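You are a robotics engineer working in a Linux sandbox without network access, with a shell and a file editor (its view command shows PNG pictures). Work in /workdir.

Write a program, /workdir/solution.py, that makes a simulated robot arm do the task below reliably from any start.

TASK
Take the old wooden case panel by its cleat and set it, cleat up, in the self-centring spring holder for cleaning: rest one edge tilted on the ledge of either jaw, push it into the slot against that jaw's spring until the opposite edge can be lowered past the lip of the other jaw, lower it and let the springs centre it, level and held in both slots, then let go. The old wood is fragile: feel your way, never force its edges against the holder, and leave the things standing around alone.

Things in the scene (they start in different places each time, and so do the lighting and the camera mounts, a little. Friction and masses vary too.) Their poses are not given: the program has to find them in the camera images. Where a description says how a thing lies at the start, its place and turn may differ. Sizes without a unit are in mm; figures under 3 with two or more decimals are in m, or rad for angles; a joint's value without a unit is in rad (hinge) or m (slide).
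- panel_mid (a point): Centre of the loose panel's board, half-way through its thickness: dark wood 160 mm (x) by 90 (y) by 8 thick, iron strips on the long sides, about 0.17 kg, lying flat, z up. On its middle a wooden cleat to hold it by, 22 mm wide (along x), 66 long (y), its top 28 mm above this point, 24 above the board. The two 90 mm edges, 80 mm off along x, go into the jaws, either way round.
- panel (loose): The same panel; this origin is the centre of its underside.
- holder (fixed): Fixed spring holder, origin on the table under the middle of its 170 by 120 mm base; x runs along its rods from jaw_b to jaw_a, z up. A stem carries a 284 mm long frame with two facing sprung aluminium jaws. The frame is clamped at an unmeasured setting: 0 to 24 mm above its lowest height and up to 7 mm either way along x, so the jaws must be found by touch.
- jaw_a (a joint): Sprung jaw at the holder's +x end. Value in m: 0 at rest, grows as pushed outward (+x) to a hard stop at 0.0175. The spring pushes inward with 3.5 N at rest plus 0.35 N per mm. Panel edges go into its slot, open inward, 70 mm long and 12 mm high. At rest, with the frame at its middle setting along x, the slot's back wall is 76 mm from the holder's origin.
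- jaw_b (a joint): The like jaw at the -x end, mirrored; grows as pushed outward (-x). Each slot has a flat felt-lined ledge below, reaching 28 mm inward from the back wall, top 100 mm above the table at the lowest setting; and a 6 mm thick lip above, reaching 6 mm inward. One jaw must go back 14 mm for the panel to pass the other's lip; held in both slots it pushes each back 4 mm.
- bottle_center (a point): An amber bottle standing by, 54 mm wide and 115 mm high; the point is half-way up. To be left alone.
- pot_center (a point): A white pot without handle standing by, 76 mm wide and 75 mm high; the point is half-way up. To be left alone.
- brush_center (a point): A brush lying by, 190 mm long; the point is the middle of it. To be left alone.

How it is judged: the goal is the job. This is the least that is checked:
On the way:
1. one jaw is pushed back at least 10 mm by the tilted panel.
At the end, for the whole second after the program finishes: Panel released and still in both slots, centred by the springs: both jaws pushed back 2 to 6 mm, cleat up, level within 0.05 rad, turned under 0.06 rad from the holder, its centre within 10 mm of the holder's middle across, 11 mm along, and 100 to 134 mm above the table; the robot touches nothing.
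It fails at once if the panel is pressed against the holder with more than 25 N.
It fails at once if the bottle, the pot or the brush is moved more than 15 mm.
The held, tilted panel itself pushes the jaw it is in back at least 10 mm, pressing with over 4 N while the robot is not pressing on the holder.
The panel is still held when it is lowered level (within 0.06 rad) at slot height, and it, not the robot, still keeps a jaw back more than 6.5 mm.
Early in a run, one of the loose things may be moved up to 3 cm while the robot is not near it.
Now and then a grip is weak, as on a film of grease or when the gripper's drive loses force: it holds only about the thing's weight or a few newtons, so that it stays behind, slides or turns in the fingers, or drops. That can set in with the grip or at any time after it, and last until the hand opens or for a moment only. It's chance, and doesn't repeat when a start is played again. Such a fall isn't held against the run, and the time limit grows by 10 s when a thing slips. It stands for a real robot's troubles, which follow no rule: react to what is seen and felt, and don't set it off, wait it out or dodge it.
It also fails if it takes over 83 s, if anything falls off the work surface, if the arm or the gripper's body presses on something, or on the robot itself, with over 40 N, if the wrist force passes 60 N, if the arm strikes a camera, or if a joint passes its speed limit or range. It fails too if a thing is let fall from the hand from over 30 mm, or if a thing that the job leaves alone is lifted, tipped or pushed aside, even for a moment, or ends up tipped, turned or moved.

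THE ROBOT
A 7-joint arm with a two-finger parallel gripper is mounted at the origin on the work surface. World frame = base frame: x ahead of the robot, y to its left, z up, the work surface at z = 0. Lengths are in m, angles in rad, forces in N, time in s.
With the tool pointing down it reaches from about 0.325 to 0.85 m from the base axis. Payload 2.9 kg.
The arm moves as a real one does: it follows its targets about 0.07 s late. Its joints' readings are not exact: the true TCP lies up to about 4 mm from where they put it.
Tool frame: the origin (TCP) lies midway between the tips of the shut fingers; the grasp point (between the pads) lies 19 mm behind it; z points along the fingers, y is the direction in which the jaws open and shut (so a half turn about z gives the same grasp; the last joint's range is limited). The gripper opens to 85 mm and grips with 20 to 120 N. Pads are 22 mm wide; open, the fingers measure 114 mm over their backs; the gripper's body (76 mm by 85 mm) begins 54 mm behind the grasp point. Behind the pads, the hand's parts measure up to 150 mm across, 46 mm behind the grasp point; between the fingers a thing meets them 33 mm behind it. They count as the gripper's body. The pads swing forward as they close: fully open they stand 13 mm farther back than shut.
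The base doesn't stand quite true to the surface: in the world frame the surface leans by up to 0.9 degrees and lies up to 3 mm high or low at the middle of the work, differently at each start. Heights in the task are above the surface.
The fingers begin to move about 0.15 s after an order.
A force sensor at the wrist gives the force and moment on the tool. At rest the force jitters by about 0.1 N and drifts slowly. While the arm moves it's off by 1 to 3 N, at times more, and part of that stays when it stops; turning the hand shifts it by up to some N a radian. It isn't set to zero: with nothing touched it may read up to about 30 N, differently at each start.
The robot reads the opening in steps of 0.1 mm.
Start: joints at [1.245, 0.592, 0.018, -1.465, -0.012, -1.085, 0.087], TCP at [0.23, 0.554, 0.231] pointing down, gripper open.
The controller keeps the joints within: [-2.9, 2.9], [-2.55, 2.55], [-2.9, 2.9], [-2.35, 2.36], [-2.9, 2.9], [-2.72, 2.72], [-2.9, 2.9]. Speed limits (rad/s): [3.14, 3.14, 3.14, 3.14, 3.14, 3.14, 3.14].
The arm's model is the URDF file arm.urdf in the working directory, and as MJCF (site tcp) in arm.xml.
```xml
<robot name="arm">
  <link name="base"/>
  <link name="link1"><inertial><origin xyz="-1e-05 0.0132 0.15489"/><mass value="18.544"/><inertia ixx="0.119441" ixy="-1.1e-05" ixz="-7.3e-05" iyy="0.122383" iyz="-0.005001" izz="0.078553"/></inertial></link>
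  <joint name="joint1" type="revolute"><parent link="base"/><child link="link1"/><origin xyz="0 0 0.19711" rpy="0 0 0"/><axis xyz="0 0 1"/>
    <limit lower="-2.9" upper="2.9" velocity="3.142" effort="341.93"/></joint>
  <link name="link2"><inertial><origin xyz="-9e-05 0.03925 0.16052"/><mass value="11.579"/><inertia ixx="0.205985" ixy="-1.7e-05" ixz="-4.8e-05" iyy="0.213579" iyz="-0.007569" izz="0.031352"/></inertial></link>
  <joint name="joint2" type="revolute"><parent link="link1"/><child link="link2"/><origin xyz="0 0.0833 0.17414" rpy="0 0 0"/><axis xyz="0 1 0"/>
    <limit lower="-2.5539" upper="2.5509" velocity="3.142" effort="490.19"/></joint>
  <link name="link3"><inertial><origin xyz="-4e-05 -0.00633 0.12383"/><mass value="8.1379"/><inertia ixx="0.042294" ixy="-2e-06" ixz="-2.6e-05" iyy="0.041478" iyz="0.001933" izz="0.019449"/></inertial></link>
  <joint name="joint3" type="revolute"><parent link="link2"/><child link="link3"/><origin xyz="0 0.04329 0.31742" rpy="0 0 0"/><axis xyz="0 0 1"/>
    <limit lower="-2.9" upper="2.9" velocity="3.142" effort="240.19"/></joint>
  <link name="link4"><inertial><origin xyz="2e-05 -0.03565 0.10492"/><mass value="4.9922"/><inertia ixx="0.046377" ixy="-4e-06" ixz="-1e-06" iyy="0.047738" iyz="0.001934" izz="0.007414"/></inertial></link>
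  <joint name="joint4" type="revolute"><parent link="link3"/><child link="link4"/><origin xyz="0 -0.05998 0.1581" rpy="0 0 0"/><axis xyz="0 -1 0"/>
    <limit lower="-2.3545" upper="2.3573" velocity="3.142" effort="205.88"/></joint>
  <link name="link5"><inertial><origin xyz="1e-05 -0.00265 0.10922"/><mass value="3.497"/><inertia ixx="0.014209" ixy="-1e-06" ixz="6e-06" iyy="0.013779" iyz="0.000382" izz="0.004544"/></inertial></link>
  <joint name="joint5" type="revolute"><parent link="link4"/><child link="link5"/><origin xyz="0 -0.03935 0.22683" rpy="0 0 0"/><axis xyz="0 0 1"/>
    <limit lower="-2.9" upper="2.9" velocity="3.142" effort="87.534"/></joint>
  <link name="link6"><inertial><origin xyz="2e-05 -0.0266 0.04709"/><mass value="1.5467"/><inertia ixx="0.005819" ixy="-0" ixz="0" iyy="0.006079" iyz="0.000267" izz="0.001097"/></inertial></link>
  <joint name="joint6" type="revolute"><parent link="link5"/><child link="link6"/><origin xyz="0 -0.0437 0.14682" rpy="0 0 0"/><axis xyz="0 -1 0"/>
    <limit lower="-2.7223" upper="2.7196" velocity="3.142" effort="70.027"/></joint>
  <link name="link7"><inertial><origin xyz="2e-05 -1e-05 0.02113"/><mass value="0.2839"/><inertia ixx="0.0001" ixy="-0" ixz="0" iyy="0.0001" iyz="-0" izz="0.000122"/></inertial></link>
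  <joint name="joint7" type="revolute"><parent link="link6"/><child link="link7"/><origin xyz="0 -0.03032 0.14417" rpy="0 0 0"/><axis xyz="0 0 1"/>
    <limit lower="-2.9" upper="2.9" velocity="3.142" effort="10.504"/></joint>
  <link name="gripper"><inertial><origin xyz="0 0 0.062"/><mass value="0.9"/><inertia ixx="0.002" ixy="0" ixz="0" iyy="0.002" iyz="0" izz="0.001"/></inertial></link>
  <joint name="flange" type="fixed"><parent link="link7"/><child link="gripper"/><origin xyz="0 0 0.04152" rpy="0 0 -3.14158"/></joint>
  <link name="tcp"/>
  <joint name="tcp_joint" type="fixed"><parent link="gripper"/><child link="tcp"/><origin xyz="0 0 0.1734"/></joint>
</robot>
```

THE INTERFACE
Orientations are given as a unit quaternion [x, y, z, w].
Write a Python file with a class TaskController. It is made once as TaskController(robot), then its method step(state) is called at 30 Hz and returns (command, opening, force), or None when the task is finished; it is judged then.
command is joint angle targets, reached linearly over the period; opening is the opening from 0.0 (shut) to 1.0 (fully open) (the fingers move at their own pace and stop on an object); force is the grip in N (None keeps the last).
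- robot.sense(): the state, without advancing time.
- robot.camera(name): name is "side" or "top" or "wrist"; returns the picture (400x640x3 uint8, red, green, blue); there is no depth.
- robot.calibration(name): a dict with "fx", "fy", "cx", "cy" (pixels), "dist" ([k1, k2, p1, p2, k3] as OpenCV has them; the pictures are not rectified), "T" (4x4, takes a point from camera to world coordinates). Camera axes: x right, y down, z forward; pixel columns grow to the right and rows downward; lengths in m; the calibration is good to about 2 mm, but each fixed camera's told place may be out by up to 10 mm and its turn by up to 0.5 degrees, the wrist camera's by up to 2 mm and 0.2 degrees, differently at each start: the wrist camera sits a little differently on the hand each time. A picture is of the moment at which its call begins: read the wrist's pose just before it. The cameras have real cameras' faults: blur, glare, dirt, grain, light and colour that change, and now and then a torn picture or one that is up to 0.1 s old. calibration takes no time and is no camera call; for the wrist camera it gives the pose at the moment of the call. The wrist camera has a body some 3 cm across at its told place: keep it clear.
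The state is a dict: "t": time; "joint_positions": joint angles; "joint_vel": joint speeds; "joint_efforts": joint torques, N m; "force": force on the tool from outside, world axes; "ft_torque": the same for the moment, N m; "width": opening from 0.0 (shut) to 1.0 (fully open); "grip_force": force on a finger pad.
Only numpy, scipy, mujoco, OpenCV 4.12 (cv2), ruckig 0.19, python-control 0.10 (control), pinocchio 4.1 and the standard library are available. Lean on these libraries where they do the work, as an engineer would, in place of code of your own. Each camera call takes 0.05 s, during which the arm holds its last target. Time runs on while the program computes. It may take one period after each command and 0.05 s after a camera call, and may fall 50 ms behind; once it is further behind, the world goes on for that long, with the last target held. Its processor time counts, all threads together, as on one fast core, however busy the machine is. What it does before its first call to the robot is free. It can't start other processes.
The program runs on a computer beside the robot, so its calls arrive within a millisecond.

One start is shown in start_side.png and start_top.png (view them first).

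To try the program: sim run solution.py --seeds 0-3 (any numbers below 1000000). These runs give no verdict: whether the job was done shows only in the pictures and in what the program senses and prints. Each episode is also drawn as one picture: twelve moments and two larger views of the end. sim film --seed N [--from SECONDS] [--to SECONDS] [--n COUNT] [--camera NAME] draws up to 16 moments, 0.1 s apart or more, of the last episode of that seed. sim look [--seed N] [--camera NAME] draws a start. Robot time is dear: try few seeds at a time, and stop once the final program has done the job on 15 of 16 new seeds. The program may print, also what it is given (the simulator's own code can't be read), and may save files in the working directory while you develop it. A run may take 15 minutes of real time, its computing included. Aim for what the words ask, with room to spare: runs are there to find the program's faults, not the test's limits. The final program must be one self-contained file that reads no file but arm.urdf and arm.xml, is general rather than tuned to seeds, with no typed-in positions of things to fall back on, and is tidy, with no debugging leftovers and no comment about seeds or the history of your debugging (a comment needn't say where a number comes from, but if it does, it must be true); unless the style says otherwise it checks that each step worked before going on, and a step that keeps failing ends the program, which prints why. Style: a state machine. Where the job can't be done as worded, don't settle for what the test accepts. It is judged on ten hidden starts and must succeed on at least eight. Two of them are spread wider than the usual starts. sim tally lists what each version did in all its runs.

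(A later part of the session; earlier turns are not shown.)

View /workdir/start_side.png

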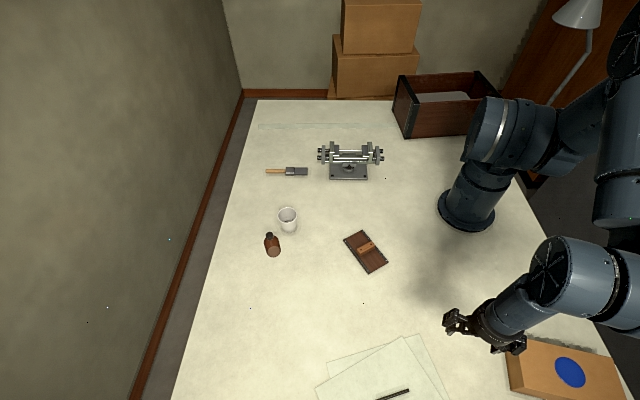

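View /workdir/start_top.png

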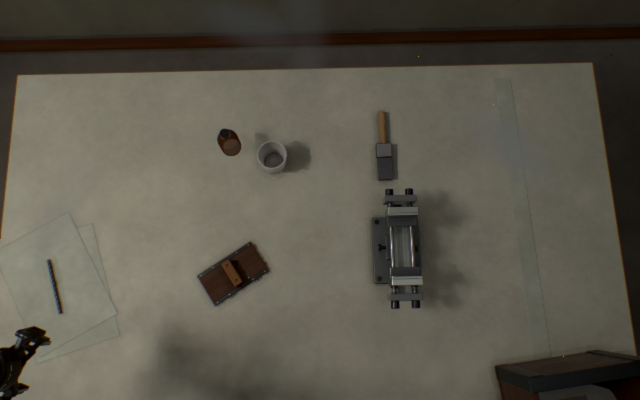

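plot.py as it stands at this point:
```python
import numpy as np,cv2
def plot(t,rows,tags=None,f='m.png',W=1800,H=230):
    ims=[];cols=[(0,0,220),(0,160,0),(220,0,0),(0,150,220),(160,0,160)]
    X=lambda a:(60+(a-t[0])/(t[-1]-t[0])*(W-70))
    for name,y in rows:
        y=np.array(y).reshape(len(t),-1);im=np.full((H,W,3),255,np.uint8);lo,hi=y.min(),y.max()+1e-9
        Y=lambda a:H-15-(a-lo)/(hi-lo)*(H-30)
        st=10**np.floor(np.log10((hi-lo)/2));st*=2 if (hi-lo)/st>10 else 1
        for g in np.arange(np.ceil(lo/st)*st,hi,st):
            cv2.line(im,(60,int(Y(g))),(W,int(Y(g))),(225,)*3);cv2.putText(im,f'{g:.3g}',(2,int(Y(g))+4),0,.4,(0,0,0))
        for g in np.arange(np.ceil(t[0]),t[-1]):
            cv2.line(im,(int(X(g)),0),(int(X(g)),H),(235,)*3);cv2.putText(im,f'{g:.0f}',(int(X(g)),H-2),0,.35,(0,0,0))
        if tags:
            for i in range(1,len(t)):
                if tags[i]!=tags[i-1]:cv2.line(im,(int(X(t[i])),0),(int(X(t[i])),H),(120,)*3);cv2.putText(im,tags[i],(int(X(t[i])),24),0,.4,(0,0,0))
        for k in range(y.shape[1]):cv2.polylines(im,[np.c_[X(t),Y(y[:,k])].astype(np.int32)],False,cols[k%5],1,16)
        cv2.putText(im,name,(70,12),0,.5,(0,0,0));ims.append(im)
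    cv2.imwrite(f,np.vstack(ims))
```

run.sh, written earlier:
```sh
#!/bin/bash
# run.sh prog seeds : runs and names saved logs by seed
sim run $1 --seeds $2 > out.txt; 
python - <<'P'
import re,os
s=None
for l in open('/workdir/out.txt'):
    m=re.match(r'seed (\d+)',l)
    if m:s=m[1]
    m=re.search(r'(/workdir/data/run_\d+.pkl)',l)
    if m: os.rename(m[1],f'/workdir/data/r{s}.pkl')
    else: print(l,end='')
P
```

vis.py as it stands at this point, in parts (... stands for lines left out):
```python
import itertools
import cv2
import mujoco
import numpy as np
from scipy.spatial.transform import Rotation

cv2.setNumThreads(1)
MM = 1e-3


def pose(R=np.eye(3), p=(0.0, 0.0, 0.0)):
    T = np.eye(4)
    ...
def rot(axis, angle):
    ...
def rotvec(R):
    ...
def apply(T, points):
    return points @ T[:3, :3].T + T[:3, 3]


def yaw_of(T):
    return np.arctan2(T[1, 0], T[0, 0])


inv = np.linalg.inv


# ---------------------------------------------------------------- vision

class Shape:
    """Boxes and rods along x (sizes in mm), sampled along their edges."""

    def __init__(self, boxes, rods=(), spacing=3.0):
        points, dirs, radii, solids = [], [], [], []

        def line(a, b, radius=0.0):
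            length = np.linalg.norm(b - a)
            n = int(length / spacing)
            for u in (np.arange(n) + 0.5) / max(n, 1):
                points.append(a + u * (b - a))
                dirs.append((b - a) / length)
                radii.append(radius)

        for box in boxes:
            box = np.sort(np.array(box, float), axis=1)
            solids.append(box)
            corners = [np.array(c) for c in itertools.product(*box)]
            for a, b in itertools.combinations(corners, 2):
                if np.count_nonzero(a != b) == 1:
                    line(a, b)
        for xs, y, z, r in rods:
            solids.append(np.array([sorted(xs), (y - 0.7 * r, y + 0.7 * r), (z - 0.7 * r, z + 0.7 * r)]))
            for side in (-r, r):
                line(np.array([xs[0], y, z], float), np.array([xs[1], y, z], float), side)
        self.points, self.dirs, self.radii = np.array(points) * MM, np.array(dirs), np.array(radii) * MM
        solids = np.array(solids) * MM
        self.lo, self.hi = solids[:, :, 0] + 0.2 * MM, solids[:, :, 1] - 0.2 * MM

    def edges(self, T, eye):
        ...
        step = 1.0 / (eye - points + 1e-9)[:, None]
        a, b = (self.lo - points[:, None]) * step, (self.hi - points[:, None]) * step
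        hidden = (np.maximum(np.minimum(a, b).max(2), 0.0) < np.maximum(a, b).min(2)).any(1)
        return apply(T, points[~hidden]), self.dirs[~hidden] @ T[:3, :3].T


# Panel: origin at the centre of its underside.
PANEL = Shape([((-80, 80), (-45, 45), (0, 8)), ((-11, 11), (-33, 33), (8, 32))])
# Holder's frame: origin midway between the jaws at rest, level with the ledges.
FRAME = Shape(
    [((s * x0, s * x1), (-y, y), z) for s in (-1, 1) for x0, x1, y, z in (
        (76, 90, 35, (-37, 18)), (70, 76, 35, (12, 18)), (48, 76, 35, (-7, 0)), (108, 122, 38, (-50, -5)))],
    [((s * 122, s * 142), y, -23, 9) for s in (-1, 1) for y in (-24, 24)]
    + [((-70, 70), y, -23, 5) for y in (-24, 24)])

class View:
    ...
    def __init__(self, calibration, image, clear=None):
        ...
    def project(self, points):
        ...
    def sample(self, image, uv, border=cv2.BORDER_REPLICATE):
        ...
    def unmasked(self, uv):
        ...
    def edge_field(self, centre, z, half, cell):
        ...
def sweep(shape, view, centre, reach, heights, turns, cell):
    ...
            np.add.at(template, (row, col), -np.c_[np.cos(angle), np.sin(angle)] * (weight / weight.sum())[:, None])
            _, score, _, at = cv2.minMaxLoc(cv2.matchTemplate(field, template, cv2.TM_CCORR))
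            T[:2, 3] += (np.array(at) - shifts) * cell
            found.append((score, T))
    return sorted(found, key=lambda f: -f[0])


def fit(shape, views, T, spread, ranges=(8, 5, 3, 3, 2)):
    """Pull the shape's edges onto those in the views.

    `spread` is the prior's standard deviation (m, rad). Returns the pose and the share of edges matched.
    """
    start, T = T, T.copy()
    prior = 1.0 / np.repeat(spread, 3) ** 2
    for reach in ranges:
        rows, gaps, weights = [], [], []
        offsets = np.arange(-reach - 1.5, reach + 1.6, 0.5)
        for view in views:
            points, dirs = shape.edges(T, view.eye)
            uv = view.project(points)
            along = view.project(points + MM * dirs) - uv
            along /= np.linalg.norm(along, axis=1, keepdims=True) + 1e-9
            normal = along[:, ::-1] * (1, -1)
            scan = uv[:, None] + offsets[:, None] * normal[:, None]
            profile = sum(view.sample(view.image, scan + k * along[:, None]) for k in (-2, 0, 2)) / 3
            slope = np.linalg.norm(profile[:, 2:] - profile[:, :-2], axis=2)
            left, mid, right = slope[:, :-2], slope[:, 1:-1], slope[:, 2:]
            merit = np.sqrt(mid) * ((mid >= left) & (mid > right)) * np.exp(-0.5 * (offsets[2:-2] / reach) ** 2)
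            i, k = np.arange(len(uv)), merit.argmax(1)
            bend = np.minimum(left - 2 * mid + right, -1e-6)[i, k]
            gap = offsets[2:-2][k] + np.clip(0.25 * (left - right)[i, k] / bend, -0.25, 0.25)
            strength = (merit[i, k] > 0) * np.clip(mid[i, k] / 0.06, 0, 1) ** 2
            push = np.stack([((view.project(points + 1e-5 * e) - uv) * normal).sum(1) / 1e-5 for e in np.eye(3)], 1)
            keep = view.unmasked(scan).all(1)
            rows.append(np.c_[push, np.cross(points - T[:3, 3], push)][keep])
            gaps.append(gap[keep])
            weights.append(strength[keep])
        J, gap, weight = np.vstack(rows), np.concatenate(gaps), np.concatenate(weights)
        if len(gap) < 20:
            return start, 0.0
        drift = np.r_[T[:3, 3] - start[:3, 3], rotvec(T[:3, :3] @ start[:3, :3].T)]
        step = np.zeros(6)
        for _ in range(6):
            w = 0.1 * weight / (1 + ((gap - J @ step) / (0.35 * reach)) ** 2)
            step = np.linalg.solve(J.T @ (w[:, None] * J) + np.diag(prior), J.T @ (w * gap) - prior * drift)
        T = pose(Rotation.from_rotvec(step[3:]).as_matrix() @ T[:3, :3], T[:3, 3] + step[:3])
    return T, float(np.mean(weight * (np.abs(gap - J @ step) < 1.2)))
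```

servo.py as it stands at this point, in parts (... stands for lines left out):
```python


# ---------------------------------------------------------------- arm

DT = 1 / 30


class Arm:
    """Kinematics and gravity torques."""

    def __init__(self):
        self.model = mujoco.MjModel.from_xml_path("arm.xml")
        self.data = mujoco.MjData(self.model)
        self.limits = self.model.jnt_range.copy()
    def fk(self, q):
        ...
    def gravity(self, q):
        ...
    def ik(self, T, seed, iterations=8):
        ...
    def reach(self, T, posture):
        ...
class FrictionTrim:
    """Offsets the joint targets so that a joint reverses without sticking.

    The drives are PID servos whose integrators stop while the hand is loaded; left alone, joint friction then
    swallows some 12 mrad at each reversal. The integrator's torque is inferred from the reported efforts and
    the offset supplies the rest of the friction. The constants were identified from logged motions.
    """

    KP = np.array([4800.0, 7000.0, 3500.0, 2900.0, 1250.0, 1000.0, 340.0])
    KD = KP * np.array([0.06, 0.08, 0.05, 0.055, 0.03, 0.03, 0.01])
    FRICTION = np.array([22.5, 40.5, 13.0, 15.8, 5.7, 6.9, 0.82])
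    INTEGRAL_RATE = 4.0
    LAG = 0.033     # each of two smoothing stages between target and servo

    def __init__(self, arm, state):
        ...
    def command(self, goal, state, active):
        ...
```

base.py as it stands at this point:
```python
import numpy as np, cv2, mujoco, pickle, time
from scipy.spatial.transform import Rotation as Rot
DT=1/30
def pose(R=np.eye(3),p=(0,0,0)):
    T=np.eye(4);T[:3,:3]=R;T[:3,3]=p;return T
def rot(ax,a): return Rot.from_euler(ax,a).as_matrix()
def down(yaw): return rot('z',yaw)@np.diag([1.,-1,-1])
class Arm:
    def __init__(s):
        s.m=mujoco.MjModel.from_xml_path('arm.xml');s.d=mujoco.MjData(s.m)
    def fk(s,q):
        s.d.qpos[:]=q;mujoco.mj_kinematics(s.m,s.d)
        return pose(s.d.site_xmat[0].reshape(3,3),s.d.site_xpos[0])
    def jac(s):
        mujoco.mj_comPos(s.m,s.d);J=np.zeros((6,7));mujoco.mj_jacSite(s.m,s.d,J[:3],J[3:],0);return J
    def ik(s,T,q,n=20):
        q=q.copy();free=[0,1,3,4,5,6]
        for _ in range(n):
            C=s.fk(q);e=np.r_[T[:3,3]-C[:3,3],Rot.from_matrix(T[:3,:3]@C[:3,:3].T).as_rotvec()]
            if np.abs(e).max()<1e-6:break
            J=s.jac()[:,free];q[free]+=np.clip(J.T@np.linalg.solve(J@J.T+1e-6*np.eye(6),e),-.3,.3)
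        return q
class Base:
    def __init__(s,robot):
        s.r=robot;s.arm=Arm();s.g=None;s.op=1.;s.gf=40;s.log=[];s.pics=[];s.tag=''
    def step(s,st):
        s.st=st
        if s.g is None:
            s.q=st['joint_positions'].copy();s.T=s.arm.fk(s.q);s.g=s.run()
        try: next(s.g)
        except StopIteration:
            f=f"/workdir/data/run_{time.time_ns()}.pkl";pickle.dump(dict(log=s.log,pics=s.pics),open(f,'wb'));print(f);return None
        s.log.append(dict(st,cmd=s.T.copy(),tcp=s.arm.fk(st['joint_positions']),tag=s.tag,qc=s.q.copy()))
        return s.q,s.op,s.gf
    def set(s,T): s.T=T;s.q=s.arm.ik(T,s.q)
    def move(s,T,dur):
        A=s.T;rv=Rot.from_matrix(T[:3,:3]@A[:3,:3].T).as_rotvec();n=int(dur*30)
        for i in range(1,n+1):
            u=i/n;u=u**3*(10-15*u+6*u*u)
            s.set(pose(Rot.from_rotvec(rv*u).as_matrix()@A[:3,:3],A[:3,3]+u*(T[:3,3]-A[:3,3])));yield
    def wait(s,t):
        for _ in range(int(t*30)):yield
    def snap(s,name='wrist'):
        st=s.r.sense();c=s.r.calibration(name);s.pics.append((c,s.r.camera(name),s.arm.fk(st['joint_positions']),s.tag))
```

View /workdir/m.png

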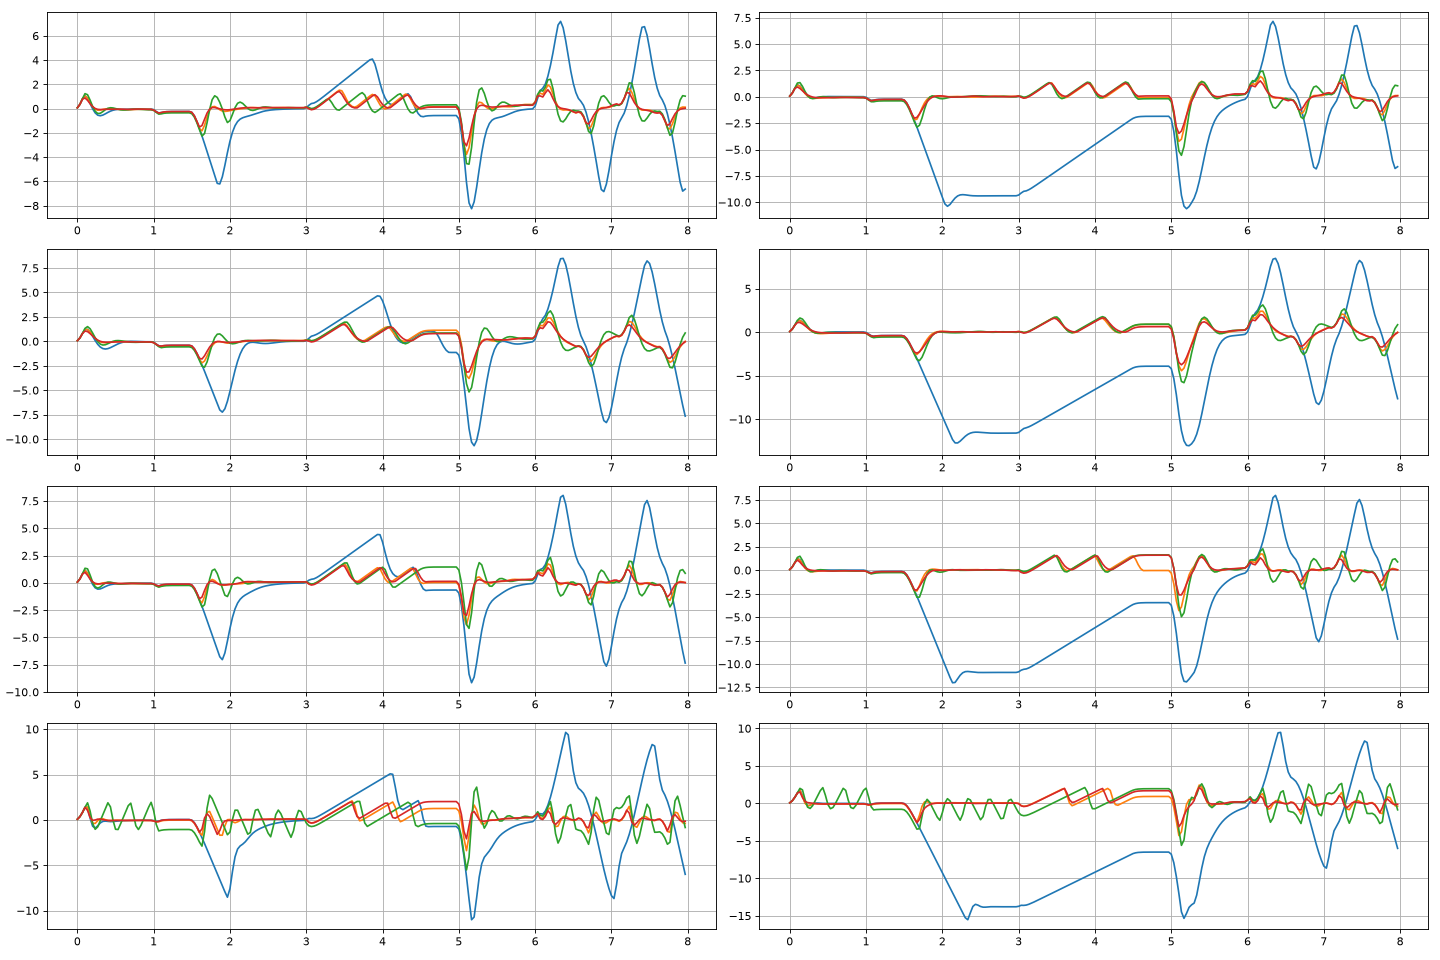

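```bash
cd /workdir; python - <<'E'
v=open('vis.py').read()
v=v.replace('''import itertools
import cv2
import mujoco
import numpy as np
''','''"""Set the wooden panel in the self-centring spring holder.

The top camera finds panel and holder, the wrist camera refines them by fitting edge models, and the ledge and
the slot's back wall are found by touch. TaskController is a state machine:

    survey > inspect_holder > inspect_panel > grasp > lift > carry > touch > push > lower > centre > release > verify

Each state checks its own result. A slip or a jam leads through put_down or search back to inspect_panel, and
a panel taken up again from the holder rejoins the sequence through unseat.
"""
import collections
import itertools

import cv2
import mujoco
import numpy as np
import ruckig
''').replace('MM = 1e-3\n','MM = 1e-3\nDT = 1 / 30\ninv = np.linalg.inv\n').replace('''

inv = np.linalg.inv


# ---''','''

def wrap(angle):
    return (angle + np.pi) % (2 * np.pi) - np.pi


def yaws(middle, half, step):
    """Turns about z within `half` degrees of the angle `middle`, `step` degrees apart."""
    return [rot("z", middle + a) for a in np.radians(np.arange(-half, half + 0.1, step))]


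# ---''')
v=v.replace('''def __init__(self, boxes, rods=(), spacing=3.0):''','''def __init__(self, boxes, rods=(), omit=None, spacing=3.0):''')
v=v.replace('''                points.append(a + u * (b - a))
                dirs.append((b - a) / length)
                radii.append(radius)''','''                if omit is None or not omit(*(a + u * (b - a))):
                    points.append(a + u * (b - a))
                    dirs.append((b - a) / length)
                    radii.append(radius)''')
v=v.replace('''PANEL = Shape([((-80, 80), (-45, 45), (0, 8)), ((-11, 11), (-33, 33), (8, 32))])
''','''PANEL_BOXES = [((-80, 80), (-45, 45), (0, 8)), ((-11, 11), (-33, 33), (8, 32))]
PANEL = Shape(PANEL_BOXES)
# The same without the stretches of edge that the jaws' lips may cover.
PANEL_IN_JAWS = Shape(PANEL_BOXES, omit=lambda x, y, z: abs(x) > 79 and abs(y) < 39)
''')
s=open('servo.py').read().replace('DT = 1 / 30\n\n\n','').replace('[4800.0, 7000.0, 3500.0, 2900.0, 1250.0, 1000.0, 340.0]','[4500.0, 6700.0, 3300.0, 2700.0, 1200.0, 950.0, 325.0]')
c='''

def profile(distance, speed, accel):
    """Jerk-limited progress from 0 to 1, one value per period."""
    if distance < 1e-6:
        return [1.0]
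    request, path = ruckig.InputParameter(1), ruckig.Trajectory(1)
    request.current_position, request.target_position = [0.0], [distance]
    request.max_velocity, request.max_acceleration, request.max_jerk = [speed], [accel], [6 * accel]
    ruckig.Ruckig(1).calculate(request, path)
    n = int(np.ceil(path.duration / DT))
    return [path.at_time(path.duration * (k + 1) / n)[0][0] / distance for k in range(n)]


# ---------------------------------------------------------------- task

# The panel in the tool frame: pads on the cleat's long sides, finger tips 5 mm above the board.
GRASP = pose(np.array([[0.0, 1, 0], [1, 0, 0], [0, 0, -1]]), (0, 0, 13 * MM))
HALF_TURN = pose(rot("z", np.pi))
GRIP_FORCE = 80.0
OPEN_FOR_CLEAT = 0.65
SENSOR_BEHIND_TCP = 0.215
HAND_MOMENT = 1.3           # N m: weight of hand and panel times their distance from the force sensor

WORKSPACE_CENTRE, WORKSPACE_REACH = np.array([0.55, 0.0]), 0.48
LEDGE_HEIGHTS = np.arange(94, 131, 6) * MM
TRAVEL_HEIGHT = 0.19        # of the finger tips: a held panel clears the holder and the things standing by

# Insertion, in the frame of the jaws, whose +x jaw takes the leading edge.
TILT = 0.19                 # keeps the trailing edge above the other jaw
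LANDING_X = 60 * MM         # middle of the uncovered part of the ledge
WALL_X = 76 * MM
PUSHED_X = WALL_X + 15.8 * MM       # between the 14 mm needed and the hard stop at 17.5 mm
CENTRED_X = WALL_X + 4 * MM
SKIM = 0.7 * MM             # the edge slides this far above the ledge once it has rested on it
TOUCH_FORCE, STOP_FORCE, ABORT_FORCE = 2.5, 13.0, 18.0

MAX_FAILURES = 3            # of any one state

# Parts of the wrist picture that the fingers leave free, open and holding the cleat.
CLEAR_OPEN = np.ones((400, 640), np.uint8)
CLEAR_OPEN[282:] = 0
CLEAR_HOLDING = cv2.fillPoly(np.ones((400, 640), np.uint8), [np.array(
    [(275, 258), (440, 258), (490, 325), (640, 335), (640, 400), (60, 400), (130, 335), (250, 325)])], 0)


class Fault(Exception):
    """A state did not get its result; `remedy` names the state to go on with."""

    def __init__(self, reason, remedy):
        super().__init__(reason)
        self.remedy = remedy


class TaskController:
    def __init__(self, robot):
        self.robot, self.arm = robot, Arm()
        self.state = robot.sense()
        self.home = self.state["joint_positions"].copy()
        self.q = self.home.copy()
        self.trim = FrictionTrim(self.arm, self.state)
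        self.precise = False        # friction trim on
        self.opening = 1.0
        self.holding = False
        self.seen_jaws = None       # frame of the jaws as the wrist camera saw it
        self.jaws = None            # the same, corrected by touch
        self.panel = None           # where the panel was last seen lying
        self.in_hand = GRASP
        self.aim = None             # commanded x, z of the leading edge and tilt
        self.zero = None            # force and moment with nothing touched
        self.readings = collections.deque(maxlen=2)
        self.phase = "survey"
        self.machine = self.run()

    def step(self, state):
        self.state = state
        self.tcp = self.arm.fk(state["joint_positions"])
        self.readings.append(np.r_[state["force"], state["ft_torque"] - HAND_MOMENT * np.cross(self.tcp[:3, 2], (0, 0, -1))])
        if next(self.machine, "finished") == "finished":
            return None
        return self.trim.command(self.q, state, self.precise), self.opening, GRIP_FORCE

    def run(self):
        """Each state is a generator that yields once per period and returns the name of the next state."""
        failures = collections.Counter()
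        while self.phase:
            try:
                self.phase = yield from getattr(self, self.phase)()
            except Fault as fault:
                failures[self.phase] += 1
                print(f"{self.state['t']:.1f} s, {self.phase}: {fault}")
                if failures[self.phase] > MAX_FAILURES:
                    print(f"Giving up: {self.phase} keeps failing.")
                    return
                self.phase = fault.remedy

    # ------------------------------------------------------------ motion

    def tick(self):
        yield
        if self.holding and not 14 < self.width() < 30:
            self.holding = False
            self.panel = self.tcp @ self.in_hand
            raise Fault("the panel is out of the fingers", "withdraw")

    def wait(self, seconds):
        for _ in range(round(seconds / DT)):
            yield from self.tick()

    def travel(self, q):
        """Move in joint space, above everything on the table."""
        self.precise = False
        start = self.q
        for u in profile(np.abs((q - start) * (1, 1.5, 1, 1, 1, 1, 0.7)).max(), 1.1, 1.8 if self.holding else 2.5):
            self.q = start + u * (q - start)
            yield from self.tick()

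    def joints_for(self, T, remedy):
        q, margin = self.arm.reach(T, self.home)
        if margin < 0.01:
            raise Fault("out of reach", remedy)
        return q

    def glide(self, T, speed, guard=None):
        """Move the tool in a straight line. Stops and returns False if the force changes by `guard`."""
        start, force = self.arm.fk(self.q), self.reading()[:3]
        turn, shift = rotvec(T[:3, :3] @ start[:3, :3].T), T[:3, 3] - start[:3, 3]
        for u in profile(max(np.linalg.norm(shift), 0.25 * np.linalg.norm(turn)), speed, 3 * speed):
            R = Rotation.from_rotvec(u * turn).as_matrix() @ start[:3, :3]
            self.q = self.arm.ik(pose(R, start[:3, 3] + u * shift), self.q)
            yield from self.tick()
            if guard and np.linalg.norm(self.reading()[:3] - force) > guard:
                self.q = self.state["joint_positions"].copy()
                return False
        return True

    def rise(self, height, speed=0.2):
        T = self.arm.fk(self.q)
        T[2, 3] = max(T[2, 3], height)
        yield from self.glide(T, speed)

    def open_hand(self, opening):
        self.holding, self.opening = False, opening
        for _ in range(round(2.0 / DT)):
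            yield from self.tick()
            if self.state["width"] > opening - 0.05:
                return
        raise Fault("the hand does not open", self.phase)

    # ------------------------------------------------------------ sensing

    def width(self):
        return 85 * self.state["width"]

    def reading(self):
        return np.mean(self.readings, axis=0)

    def look(self, camera="wrist", settle=0.3):
        """The median of three pictures taken at rest, which drops torn ones."""
        yield from self.wait(settle)
        self.tcp = self.arm.fk(self.robot.sense()["joint_positions"])
        calibration = self.robot.calibration(camera)
        a, b, c = (self.robot.camera(camera) for _ in range(3))
        clear = None if camera != "wrist" else CLEAR_HOLDING if self.holding else CLEAR_OPEN
        return View(calibration, np.maximum(np.minimum(a, b), np.minimum(np.maximum(a, b), c)), clear)

    def viewpoint(self, T, height):
        """Upright tool pose that shows the thing at T in the wrist picture, clear of the fingers."""
        upright = pose(rot("z", yaw_of(T)), T[:3, 3])
        return upright @ pose(p=(0, 0.25 * height - 0.04, height)) @ inv(GRASP)

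    def on_holder(self, T):
        return T[2, 3] > 0.06

    def near_holder(self, T):
        return np.linalg.norm(T[:2, 3] - self.jaws[:2, 3]) < 0.22

    def find_panel(self, view, centre, reach, cell):
        """Best fit of the panel on the table or, near the holder, on or in its jaws: (share matched, pose)."""
        guesses = [(PANEL, T) for _, T in sweep(PANEL, view, centre, reach, [0.0], yaws(0, 88, 4), cell)[:2]]
        if np.linalg.norm(centre - self.jaws[:2, 3]) < reach + 0.12:
            turns = [R @ rot("y", a) for R in yaws(yaw_of(self.jaws), 20, 5) for a in (-0.13, 0, 0.13)]
            heights = self.jaws[2, 3] + np.array([0, 10, 19]) * MM
            found = sweep(PANEL_IN_JAWS, view, self.jaws[:2, 3], 0.06, heights, turns, cell)
            guesses += [(PANEL_IN_JAWS, T) for _, T in found[:4]]
        fits = [fit(shape, view, T, (0.01, 0.05)) for shape, T in guesses]
        return max(fits, key=lambda f: f[0])

    def turned_for_grasp(self, T):
        """The panel's pose or its half turn, whichever suits the last joint and keeps the camera off the holder."""
        def cost(P):
            if self.on_holder(P):
                return -P[:3, 0] @ self.jaws[:3, 0]
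            q, margin = self.arm.reach(self.viewpoint(P, TRAVEL_HEIGHT), self.home)
            camera_side = P[:2, 1] @ (self.jaws[:2, 3] - P[:2, 3]) > 0
            return abs(q[6] - self.q[6]) + 20 * (abs(q[6]) > 2.6) + 10 * (self.near_holder(P) and camera_side)
        return min((T, T @ HALF_TURN), key=cost)

    def check_grip(self, shape, settle=0.3):
        """Measure how the panel sits in the hand; raises a Fault if it has slid or turned or the grip is weak."""
        view = yield from self.look(settle=settle)
        share, T = fit(shape, view, self.tcp @ self.in_hand, (0.005, 0.03), (14, 8, 5, 3, 2))
        measured = inv(self.tcp) @ T
        moved = inv(GRASP) @ measured
        shift, turn = np.abs(moved[:3, 3]) / MM, np.abs(rotvec(moved[:3, :3]))
        if self.state["grip_force"] < 0.4 * GRIP_FORCE:
            raise Fault("the grip is weak", "put_down")
        if share < 0.45 or (shift > (5, 9, 7)).any() or (turn > (0.07, 0.04, 0.05)).any():
            raise Fault(f"the panel has moved in the hand (match {share:.2f}, {shift.round()} mm, {turn.round(2)} rad)", "put_down")
        return measured

    # ------------------------------------------------------------ touch

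    def tool_at(self, x, z, tilt):
        """Tool pose that puts the leading edge's upper corner at x and its lower corner at z."""
        edge = pose(rot("y", tilt), (x - 8 * MM * np.sin(tilt), 0, z))
        return self.jaws @ edge @ pose(p=(-80 * MM, 0, 0)) @ inv(self.in_hand)

    def edge(self, tcp=None):
        """The inverse of tool_at, by default for the measured tool pose."""
        T = inv(self.jaws) @ (self.tcp if tcp is None else tcp) @ self.in_hand @ pose(p=(80 * MM, 0, 0))
        return np.array([T[0, 3] + 8 * MM * T[0, 2], T[2, 3], -np.arcsin(T[2, 0])])

    def tare(self):
        samples = []
        for _ in range(6):
            yield from self.tick()
            samples.append(self.readings[-1])
        self.zero = np.mean(samples, axis=0)

    def contact(self):
        """Forces on the panel: the spring's push back, and upward on the leading and the trailing edge."""
        force, moment = (self.reading() - self.zero).reshape(2, 3)
        lever = apply(self.tcp @ self.in_hand, np.array([80, 0, 8]) * MM) - apply(self.tcp, np.array([0, 0, -SENSOR_BEHIND_TCP]))
        trailing = (moment - np.cross(lever, force)) @ self.jaws[:3, 1] / (160 * MM)
        return -force @ self.jaws[:3, 0], force @ self.jaws[:3, 2] - trailing, trailing

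    def creep(self, vx=0.0, vz=0.0, tilt_rate=0.0):
        """One period of slow motion of the leading edge, guarded against overload."""
        self.precise = True
        self.aim = self.aim + DT * np.array([vx, vz, tilt_rate])
        self.q = self.arm.ik(self.tool_at(*self.aim), self.q)
        yield from self.tick()
        force = np.linalg.norm((self.state["force"] - self.zero[:3]))
        if force > ABORT_FORCE:
            raise Fault(f"the panel is jammed ({force:.0f} N)", "let_go")

    def skim(self):
        """Vertical speed that keeps the leading edge just above the ledge and gives way to force on it."""
        leading = self.contact()[1]
        excess = leading - np.clip(leading, -3.0, 3.0)
        return np.clip(2.0 * (SKIM - self.edge()[1]), -2 * MM, 2 * MM) + 1.5 * MM * excess

    def hold_x(self, x):
        """Speed along the rods that brings the leading edge to x, and gives way at the hard stop."""
        return np.clip(2.0 * (x - self.edge()[0]), -3 * MM, 3 * MM) - 2 * MM * max(self.contact()[0] - STOP_FORCE + 1, 0)

    def shift_jaws(self, dx=0.0, dz=0.0):
        self.jaws = self.jaws @ pose(p=(dx, 0, dz))
        self.aim = self.aim - (dx, dz, 0)

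    def periods(self, seconds, what):
        """Loop counter for a move by touch, which must end within the given time."""
        yield from range(round(seconds / DT))
        raise Fault(f"no end to {what}", "let_go")

    # ------------------------------------------------------------ states

    def survey(self):
        """Find holder and panel roughly, from the top camera."""
        view = yield from self.look("top", 0.1)
        rough = sweep(FRAME, view, WORKSPACE_CENTRE, WORKSPACE_REACH, [LEDGE_HEIGHTS.mean()], yaws(0, 87.5, 5), 3 * MM)
        score, jaws = max((sweep(FRAME, view, T[:2, 3], 0.015, LEDGE_HEIGHTS[1::2], yaws(yaw_of(T), 2.5, 2.5), 3 * MM)[0]
                           for _, T in rough[:3]), key=lambda f: f[0])
        if score < 0.2:
            raise Fault("no holder in the top picture", "survey")

        def margin(J):
            self.jaws = J
            poses = (self.tool_at(LANDING_X, 0.05, TILT), self.tool_at(PUSHED_X, 0, TILT), self.tool_at(PUSHED_X, 0, 0))
            return min(self.arm.reach(T, self.home)[1] for T in poses)
        self.jaws = max((jaws, jaws @ HALF_TURN), key=margin)
        score, self.panel = sweep(PANEL, view, WORKSPACE_CENTRE, WORKSPACE_REACH, [0.0], yaws(0, 87.5, 5), 3 * MM)[0]
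        if score < 0.4:
            raise Fault("no panel in the top picture", "survey")
        return "inspect_holder"

    def inspect_holder(self):
        """Measure the frame of the jaws with the wrist camera."""
        yield from self.travel(self.joints_for(self.viewpoint(self.jaws, 0.13), "inspect_holder"))
        view = yield from self.look()
        found = sweep(FRAME, view, self.jaws[:2, 3], 0.04, LEDGE_HEIGHTS, yaws(yaw_of(self.jaws), 7.5, 2.5), 2 * MM)
        share, jaws = max((fit(FRAME, view, T, (0.01, 0.008)) for _, T in found[:3]), key=lambda f: f[0])
        if share < 0.45:
            yield from self.travel(self.home)
            raise Fault(f"the holder is not where it was seen (match {share:.2f})", "survey")
        self.jaws = self.seen_jaws = jaws
        return "inspect_panel"

    def inspect_panel(self):
        """Find the panel from above with the wrist camera, then measure it from close by."""
        self.opening = 1.0
        guess = self.turned_for_grasp(self.panel)
        if self.near_holder(guess):
            height = self.jaws[2, 3] + 0.13 - guess[2, 3]
        else:
            height = TRAVEL_HEIGHT - guess[2, 3]
        yield from self.travel(self.joints_for(self.viewpoint(guess, height), "search"))
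        view = yield from self.look()
        share, T = self.find_panel(view, guess[:2, 3], 0.08, 2.5 * MM)
        if share < 0.55:
            raise Fault(f"the panel is not in view (match {share:.2f})", "search")
        T = self.turned_for_grasp(T)
        if T[:3, 0] @ guess[:3, 0] < 0.9 or self.near_holder(T):
            above = self.viewpoint(T, self.tcp[2, 3] - T[2, 3] - GRASP[2, 3])
            yield from self.travel(self.joints_for(above, "search"))
        if not self.near_holder(T):
            yield from self.glide(self.viewpoint(T, 0.11), 0.2)
        view = yield from self.look()
        share, T = fit(PANEL_IN_JAWS if self.on_holder(T) else PANEL, view, T, (0.005, 0.02), (12, 8, 5, 3, 2))
        self.panel = T
        if share < 0.55:
            yield from self.rise(TRAVEL_HEIGHT)
            raise Fault(f"the panel has moved (match {share:.2f})", "inspect_panel")
        return "grasp"

    def grasp(self):
        """Close the fingers on the cleat."""
        self.opening, self.precise = OPEN_FOR_CLEAT, True
        self.joints_for(self.panel @ inv(GRASP), "withdraw")
        arrived = yield from self.glide(self.panel @ pose(p=(0, 0, 0.03)) @ inv(GRASP), 0.12, guard=10)
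        if arrived:
            arrived = yield from self.glide(self.panel @ inv(GRASP), 0.04, guard=7)
        if not arrived:
            raise Fault("the hand met something on its way down", "withdraw")
        yield from self.wait(0.1)
        self.opening = 0.0
        widths = collections.deque(maxlen=5)
        for _ in range(round(2.0 / DT)):
            yield from self.tick()
            widths.append(self.width())
            if widths[-1] < 40 and len(widths) == 5 and np.ptp(widths) < 0.25:
                break
        if not 17 < self.width() < 25:
            raise Fault(f"the fingers closed to {self.width():.0f} mm, not on the cleat", "let_go")
        self.holding, self.in_hand = True, GRASP
        return "unseat" if self.on_holder(self.panel) else "lift"

    def lift(self):
        """Lift a little, see that the panel came along, then go up to travel height."""
        yield from self.rise(self.tcp[2, 3] + 0.015, 0.06)
        self.in_hand = yield from self.check_grip(PANEL, 0.2)
        yield from self.rise(TRAVEL_HEIGHT)
        return "carry"

    def carry(self):
        """Bring the panel, tilted, to just above the ledge."""
        self.jaws = self.seen_jaws
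        yield from self.travel(self.joints_for(self.tool_at(LANDING_X, 0.05, TILT), "put_down"))
        self.in_hand = yield from self.check_grip(PANEL, 0.25)
        self.precise = True
        if not (yield from self.glide(self.tool_at(LANDING_X, 7 * MM, TILT), 0.04, guard=6)):
            raise Fault("the panel met something above the ledge", "let_go")
        return "touch"

    def touch(self):
        """Rest the leading edge on the ledge, which gives the slot's height."""
        yield from self.wait(0.2)
        yield from self.tare()
        self.aim = self.edge(self.arm.fk(self.q))
        while self.contact()[1] < TOUCH_FORCE:
            if self.edge()[1] < -8 * MM or self.contact()[2] > 2 * TOUCH_FORCE:
                raise Fault("the leading edge did not find the ledge", "let_go")
            yield from self.creep(vz=-5 * MM)
        self.shift_jaws(dz=self.edge()[1] + 0.3 * MM)
        self.aim[1] = 0.0
        return "push"

    def push(self):
        """Slide into the slot, feel its back wall, and push the jaw back from there."""
        for _ in self.periods(6, "the way to the back wall"):
            x = self.edge()[0]
            yield from self.creep((10 if x < WALL_X - 7 * MM else 5) * MM, self.skim())
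            if x > WALL_X - 6 * MM and self.contact()[0] > TOUCH_FORCE:
                break
            if x > WALL_X + 7 * MM:
                raise Fault("no back wall felt", "put_down")
        self.shift_jaws(dx=self.edge()[0] - WALL_X)
        for _ in self.periods(6, "the push"):
            remaining = PUSHED_X - self.edge()[0]
            if remaining < 0.3 * MM or self.contact()[0] > STOP_FORCE:
                break
            yield from self.creep(np.clip(3 * remaining, 2 * MM, 7 * MM), self.skim())
        if remaining > 5 * MM or self.contact()[0] < 6:
            raise Fault(f"the jaw does not feel right ({self.contact()[0]:.0f} N, {remaining / MM:.0f} mm to go)", "put_down")
        if remaining > 0.3 * MM:
            self.shift_jaws(dx=self.edge()[0] - WALL_X - 17.5 * MM)
        return "lower"

    def lower(self):
        """Swing the trailing edge down past the other lip until it feels the other ledge."""
        for _ in self.periods(12, "the lowering"):
            tilt = self.edge()[2]
            if self.contact()[2] > TOUCH_FORCE + (tilt > 0.04):
                if tilt < 0.04:
                    break
                if PUSHED_X + 0 * MM < 0:
                    pass
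                raise Fault("the trailing edge is caught on the lip", "let_go")
            if tilt < -0.035:
                raise Fault("the trailing edge did not find the ledge", "let_go")
            speed = 0.07 if tilt > 0.03 else 0.025
            speed = min(speed, 0.015 + 2.0 * abs(TILT - self.aim[2]))
            yield from self.creep(self.hold_x(PUSHED_X), self.skim(), -speed)
        for _ in range(8):
            yield from self.creep(self.hold_x(PUSHED_X), self.skim(), 0.025)
        return "centre"

    def centre(self):
        """Give way to the spring until the other jaw's spring balances it."""
        for _ in self.periods(6, "the centring"):
            spring, _, trailing = self.contact()
            off = self.edge()[0] - CENTRED_X
            if off < -0.5 * MM or (off < 0.7 * MM and spring < 0.7):
                break
            if spring < -3:
                raise Fault("the trailing edge did not enter its slot", "let_go")
            ease = 0.01 * (trailing - np.clip(trailing, -2.0, 2.0))
            yield from self.creep(-np.clip(2 * off, 2 * MM, 6 * MM), self.skim(), ease)
        yield from self.wait(0.15)
        return "release"

    def release(self):
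        yield from self.open_hand(OPEN_FOR_CLEAT)
        yield from self.rise(self.tcp[2, 3] + 0.04, 0.08)
        self.opening = 1.0
        yield from self.glide(self.viewpoint(self.seen_jaws, 0.13), 0.2)
        return "verify"

    def verify(self):
        """See that the panel lies level and centred at slot height."""
        view = yield from self.look()
        share, self.panel = fit(PANEL_IN_JAWS, view, self.seen_jaws, (0.005, 0.02), (12, 8, 5, 3, 2))
        error = inv(self.seen_jaws) @ self.panel
        shift, turn = error[:3, 3] / MM, rotvec(error[:3, :3])
        report = f"match {share:.2f}, off by {shift.round(1)} mm and {turn.round(3)} rad"
        if share < 0.5 or (np.abs(shift) > (3.5, 8, 6)).any() or (np.abs(turn) > 0.045).any():
            raise Fault(f"the panel is not seated ({report})", "inspect_panel")
        print(f"{self.state['t']:.1f} s: the panel is seated ({report})")
        return None

    # ------------------------------------------------------------ recovery states

    def put_down(self):
        return "let_go"
        yield

    def let_go(self):
        return None
        yield
'''
open('solution.py','w').write(v.replace('def fit(shape, views,','def fit(shape, view,')+s+c)
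E
python - <<'E'
s=open('/workdir/solution.py').read()
a=s.index('def fit(');b=s.index('# ---------------------------------------------------------------- arm')
s=s[:a]+'''def fit(shape, view, start, spread, ranges=(8, 5, 3, 3, 2)):
    """Pull the shape's edges onto those in the picture, searching `ranges` pixels in turn.

    `spread` is the standard deviation (m, rad) of the pose `start`. Returns (share of edges matched, pose).
    """
    T, prior = start, 1.0 / np.repeat(spread, 3) ** 2
    for reach in ranges:
        offsets = np.arange(-reach - 1.5, reach + 1.6, 0.5)
        points, dirs = shape.edges(T, view.eye)
        uv = view.project(points)
        along = view.project(points + MM * dirs) - uv
        along /= np.linalg.norm(along, axis=1, keepdims=True) + 1e-9
        normal = along[:, ::-1] * (1, -1)
        scan = uv[:, None] + offsets[:, None] * normal[:, None]
        keep = view.unmasked(scan).all(1)
        if keep.sum() < 40:
            return 0.0, start
        points, uv, along, normal, scan = (a[keep] for a in (points, uv, along, normal, scan))

        # The strongest nearby step in colour across each edge, to a fraction of a pixel.
        colours = sum(view.sample(view.image, scan + k * along[:, None]) for k in (-2, 0, 2)) / 3
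        slope = np.linalg.norm(colours[:, 2:] - colours[:, :-2], axis=2)
        left, mid, right = slope[:, :-2], slope[:, 1:-1], slope[:, 2:]
        merit = np.sqrt(mid) * ((mid >= left) & (mid > right)) * np.exp(-0.5 * (offsets[2:-2] / reach) ** 2)
        i, k = np.arange(len(uv)), merit.argmax(1)
        bend = np.minimum(left - 2 * mid + right, -1e-6)[i, k]
        gap = offsets[2:-2][k] + np.clip(0.25 * (left - right)[i, k] / bend, -0.25, 0.25)
        strength = (merit[i, k] > 0) * np.clip(mid[i, k] / 0.06, 0, 1) ** 2

        # Robust least squares for the pose step that closes the gaps.
        push = np.stack([((view.project(points + 1e-5 * e) - uv) * normal).sum(1) / 1e-5 for e in np.eye(3)], 1)
        J = np.c_[push, np.cross(points - T[:3, 3], push)]
        drift = np.r_[T[:3, 3] - start[:3, 3], rotvec(T[:3, :3] @ start[:3, :3].T)]
        step = np.zeros(6)
        for _ in range(6):
            w = 0.1 * strength / (1 + ((gap - J @ step) / (0.35 * reach)) ** 2)
            step = np.linalg.solve(J.T @ (w[:, None] * J) + np.diag(prior), J.T @ (w * gap) - prior * drift)
        T = pose(Rotation.from_rotvec(step[3:]).as_matrix() @ T[:3, :3], T[:3, 3] + step[:3])
    return float(np.mean(strength * (np.abs(gap - J @ step) < 1.2))), T


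'''+s[b:]
open('/workdir/solution.py','w').write(s)
E
cat > dbg_tail.py <<'E'

# ---- development logging
import pickle,time
_Base=TaskController;_fit=fit;_REC=[];_V=View.__init__
def _vi(s,c,im,clear=None):_V(s,c,im,clear);s.raw=(c,im,clear)
View.__init__=_vi
def fit(shape,view,start,*a):
    o=_fit(shape,view,start,*a);_REC.append((_CUR[0].phase,_CUR[0].state['t'],view.raw,{id(PANEL):'PANEL',id(FRAME):'FRAME'}.get(id(shape),'PANEL_IN_JAWS'),start,o,_CUR[0].tcp));return o
_CUR=[None]
class TaskController(_Base):
    def __init__(s,r):super().__init__(r);s.log=[];_CUR[0]=s;s.fn=f"/workdir/data/run_{time.time_ns()}.pkl";print(s.fn);s.fh=open(s.fn,'wb');s.nr=0
    def step(s,st):
        s.inject(st)
        o=super().step(st);act=s.zero is not None and s.aim is not None
        pickle.dump(('log',dict(st,tag=s.phase,qc=s.q.copy(),sent=s.trim.sent,tcp=s.tcp,jaws=s.jaws,G=s.in_hand,aim=s.aim.copy() if act else np.zeros(3),edge=s.edge() if act else np.zeros(3),con=np.array(s.contact()) if act else np.zeros(3),dF=st['force']-s.zero[:3] if act else np.zeros(3))),s.fh)
        if len(_REC)>s.nr:pickle.dump(('fits',_REC[s.nr:]),s.fh);s.nr=len(_REC)
        s.fh.flush()
        return s.alter(o) if o else o
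    def inject(s,st):pass
    def alter(s,o):return o
E
cat > go.sh <<'E'
cat solution.py dbg_tail.py $2 > dbg.py; ./run.sh dbg.py $1 | grep -v -E "printed:|drawn"
E
chmod +x go.sh
cat > an.py <<'E'
import pickle,sys,numpy as np,cv2
from plot import plot
import solution as S
np.set_printoptions(precision=2,suppress=True,linewidth=170)
def load(n):
    L,F=[],[];f=open(f'data/r{n}.pkl','rb')
    try:
        while 1:
            k,x=pickle.load(f);L.append(x) if k=='log' else F.extend(x)
    except EOFError:pass
    return L,F
def best(F):
    d={}
    for f in F:
        if f[1] not in d or f[5][0]>d[f[1]][5][0]:d[f[1]]=f
    return list(d.values())
def over(f):
    im=f[2][1][:,:,::-1].copy();v=S.View(*f[2])
    for u in v.project(getattr(S,f[3]).edges(f[5][1],v.eye)[0]):cv2.circle(im,tuple(np.rint(u).astype(int).tolist()),0,(0,255,0),-1)
    cv2.putText(im,f'{f[0]} {f[1]:.1f} {f[5][0]:.2f}',(5,20),0,.6,(0,255,255),2);return im
def mont(im,f='m2.png',n=3):
    im=im+[im[0]*0]*(-len(im)%n);cv2.imwrite(f,np.vstack([np.hstack(im[i:i+n]) for i in range(0,len(im),n)]))
if __name__=='__main__':
    L,F=load(sys.argv[1]);mont([over(f) for f in best(F)])
    print([(l['tag'],round(l['t'],1)) for a,l in zip(L,L[1:]) if a['tag']!=l['tag']])
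    if len(sys.argv)>2:L=[l for l in L if float(sys.argv[2])<l['t']<float(sys.argv[3])]
    else:L=[l for l in L if l['aim'].any() and l['tag'] not in('verify',None)][:-40]
    g=lambda k:np.array([l[k] for l in L]);a,e=g('aim'),g('edge')
    plot(g('t'),[('spring lead trail',g('con')),('dF',g('dF') if len(sys.argv)<3 else g('force')-g('force')[0]),('x',np.c_[e[:,0],a[:,0]]*1e3),('z',np.clip(np.c_[e[:,1],a[:,1]]*1e3,-9,9)),('th',np.c_[e[:,2],a[:,2]]),('w',np.c_[g('width')*85,g('grip_force')])],list(map(str,g('tag'))),H=200)
E
./go.sh 3; python an.py 3
```

View /workdir/m.png

View /workdir/m2.png

```text
seed 3: ran (17.22 s, 1.19 s of it while the program computed)
  peaks (forces smoothed over 0.04 s; joint_speed as a share of its limit): {'wrist_N': 11.04, 'joint_speed': 0.44}
    15.9 s, carry: the panel met something above the ledge
1 run
[('inspect_holder', 0.1), ('inspect_panel', 3.4), ('grasp', 7.0), ('lift', 10.2), ('carry', 12.6), (None, 15.9)]
Traceback (most recent call last):
  File "/workdir/an.py", line 29, in <module>
    plot(g('t'),[('spring lead trail',g('con')),('dF',g('dF') if len(sys.argv)<3 else g('force')-g('force')[0]),('x',np.c_[e[:,0],a[:,0]]*1e3),('z',np.clip(np.c_[e[:,1],a[:,1]]*1e3,-9,9)),('th',np.c_[e[:,2],a[:,2]]),('w',np.c_[g('width')*85,g('grip_force')])],list(map(str,g('tag'))),H=200)
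                                                                                                                           ~^^^^^
IndexError: too many indices for array: array is 1-dimensional, but 2 were indexed
```

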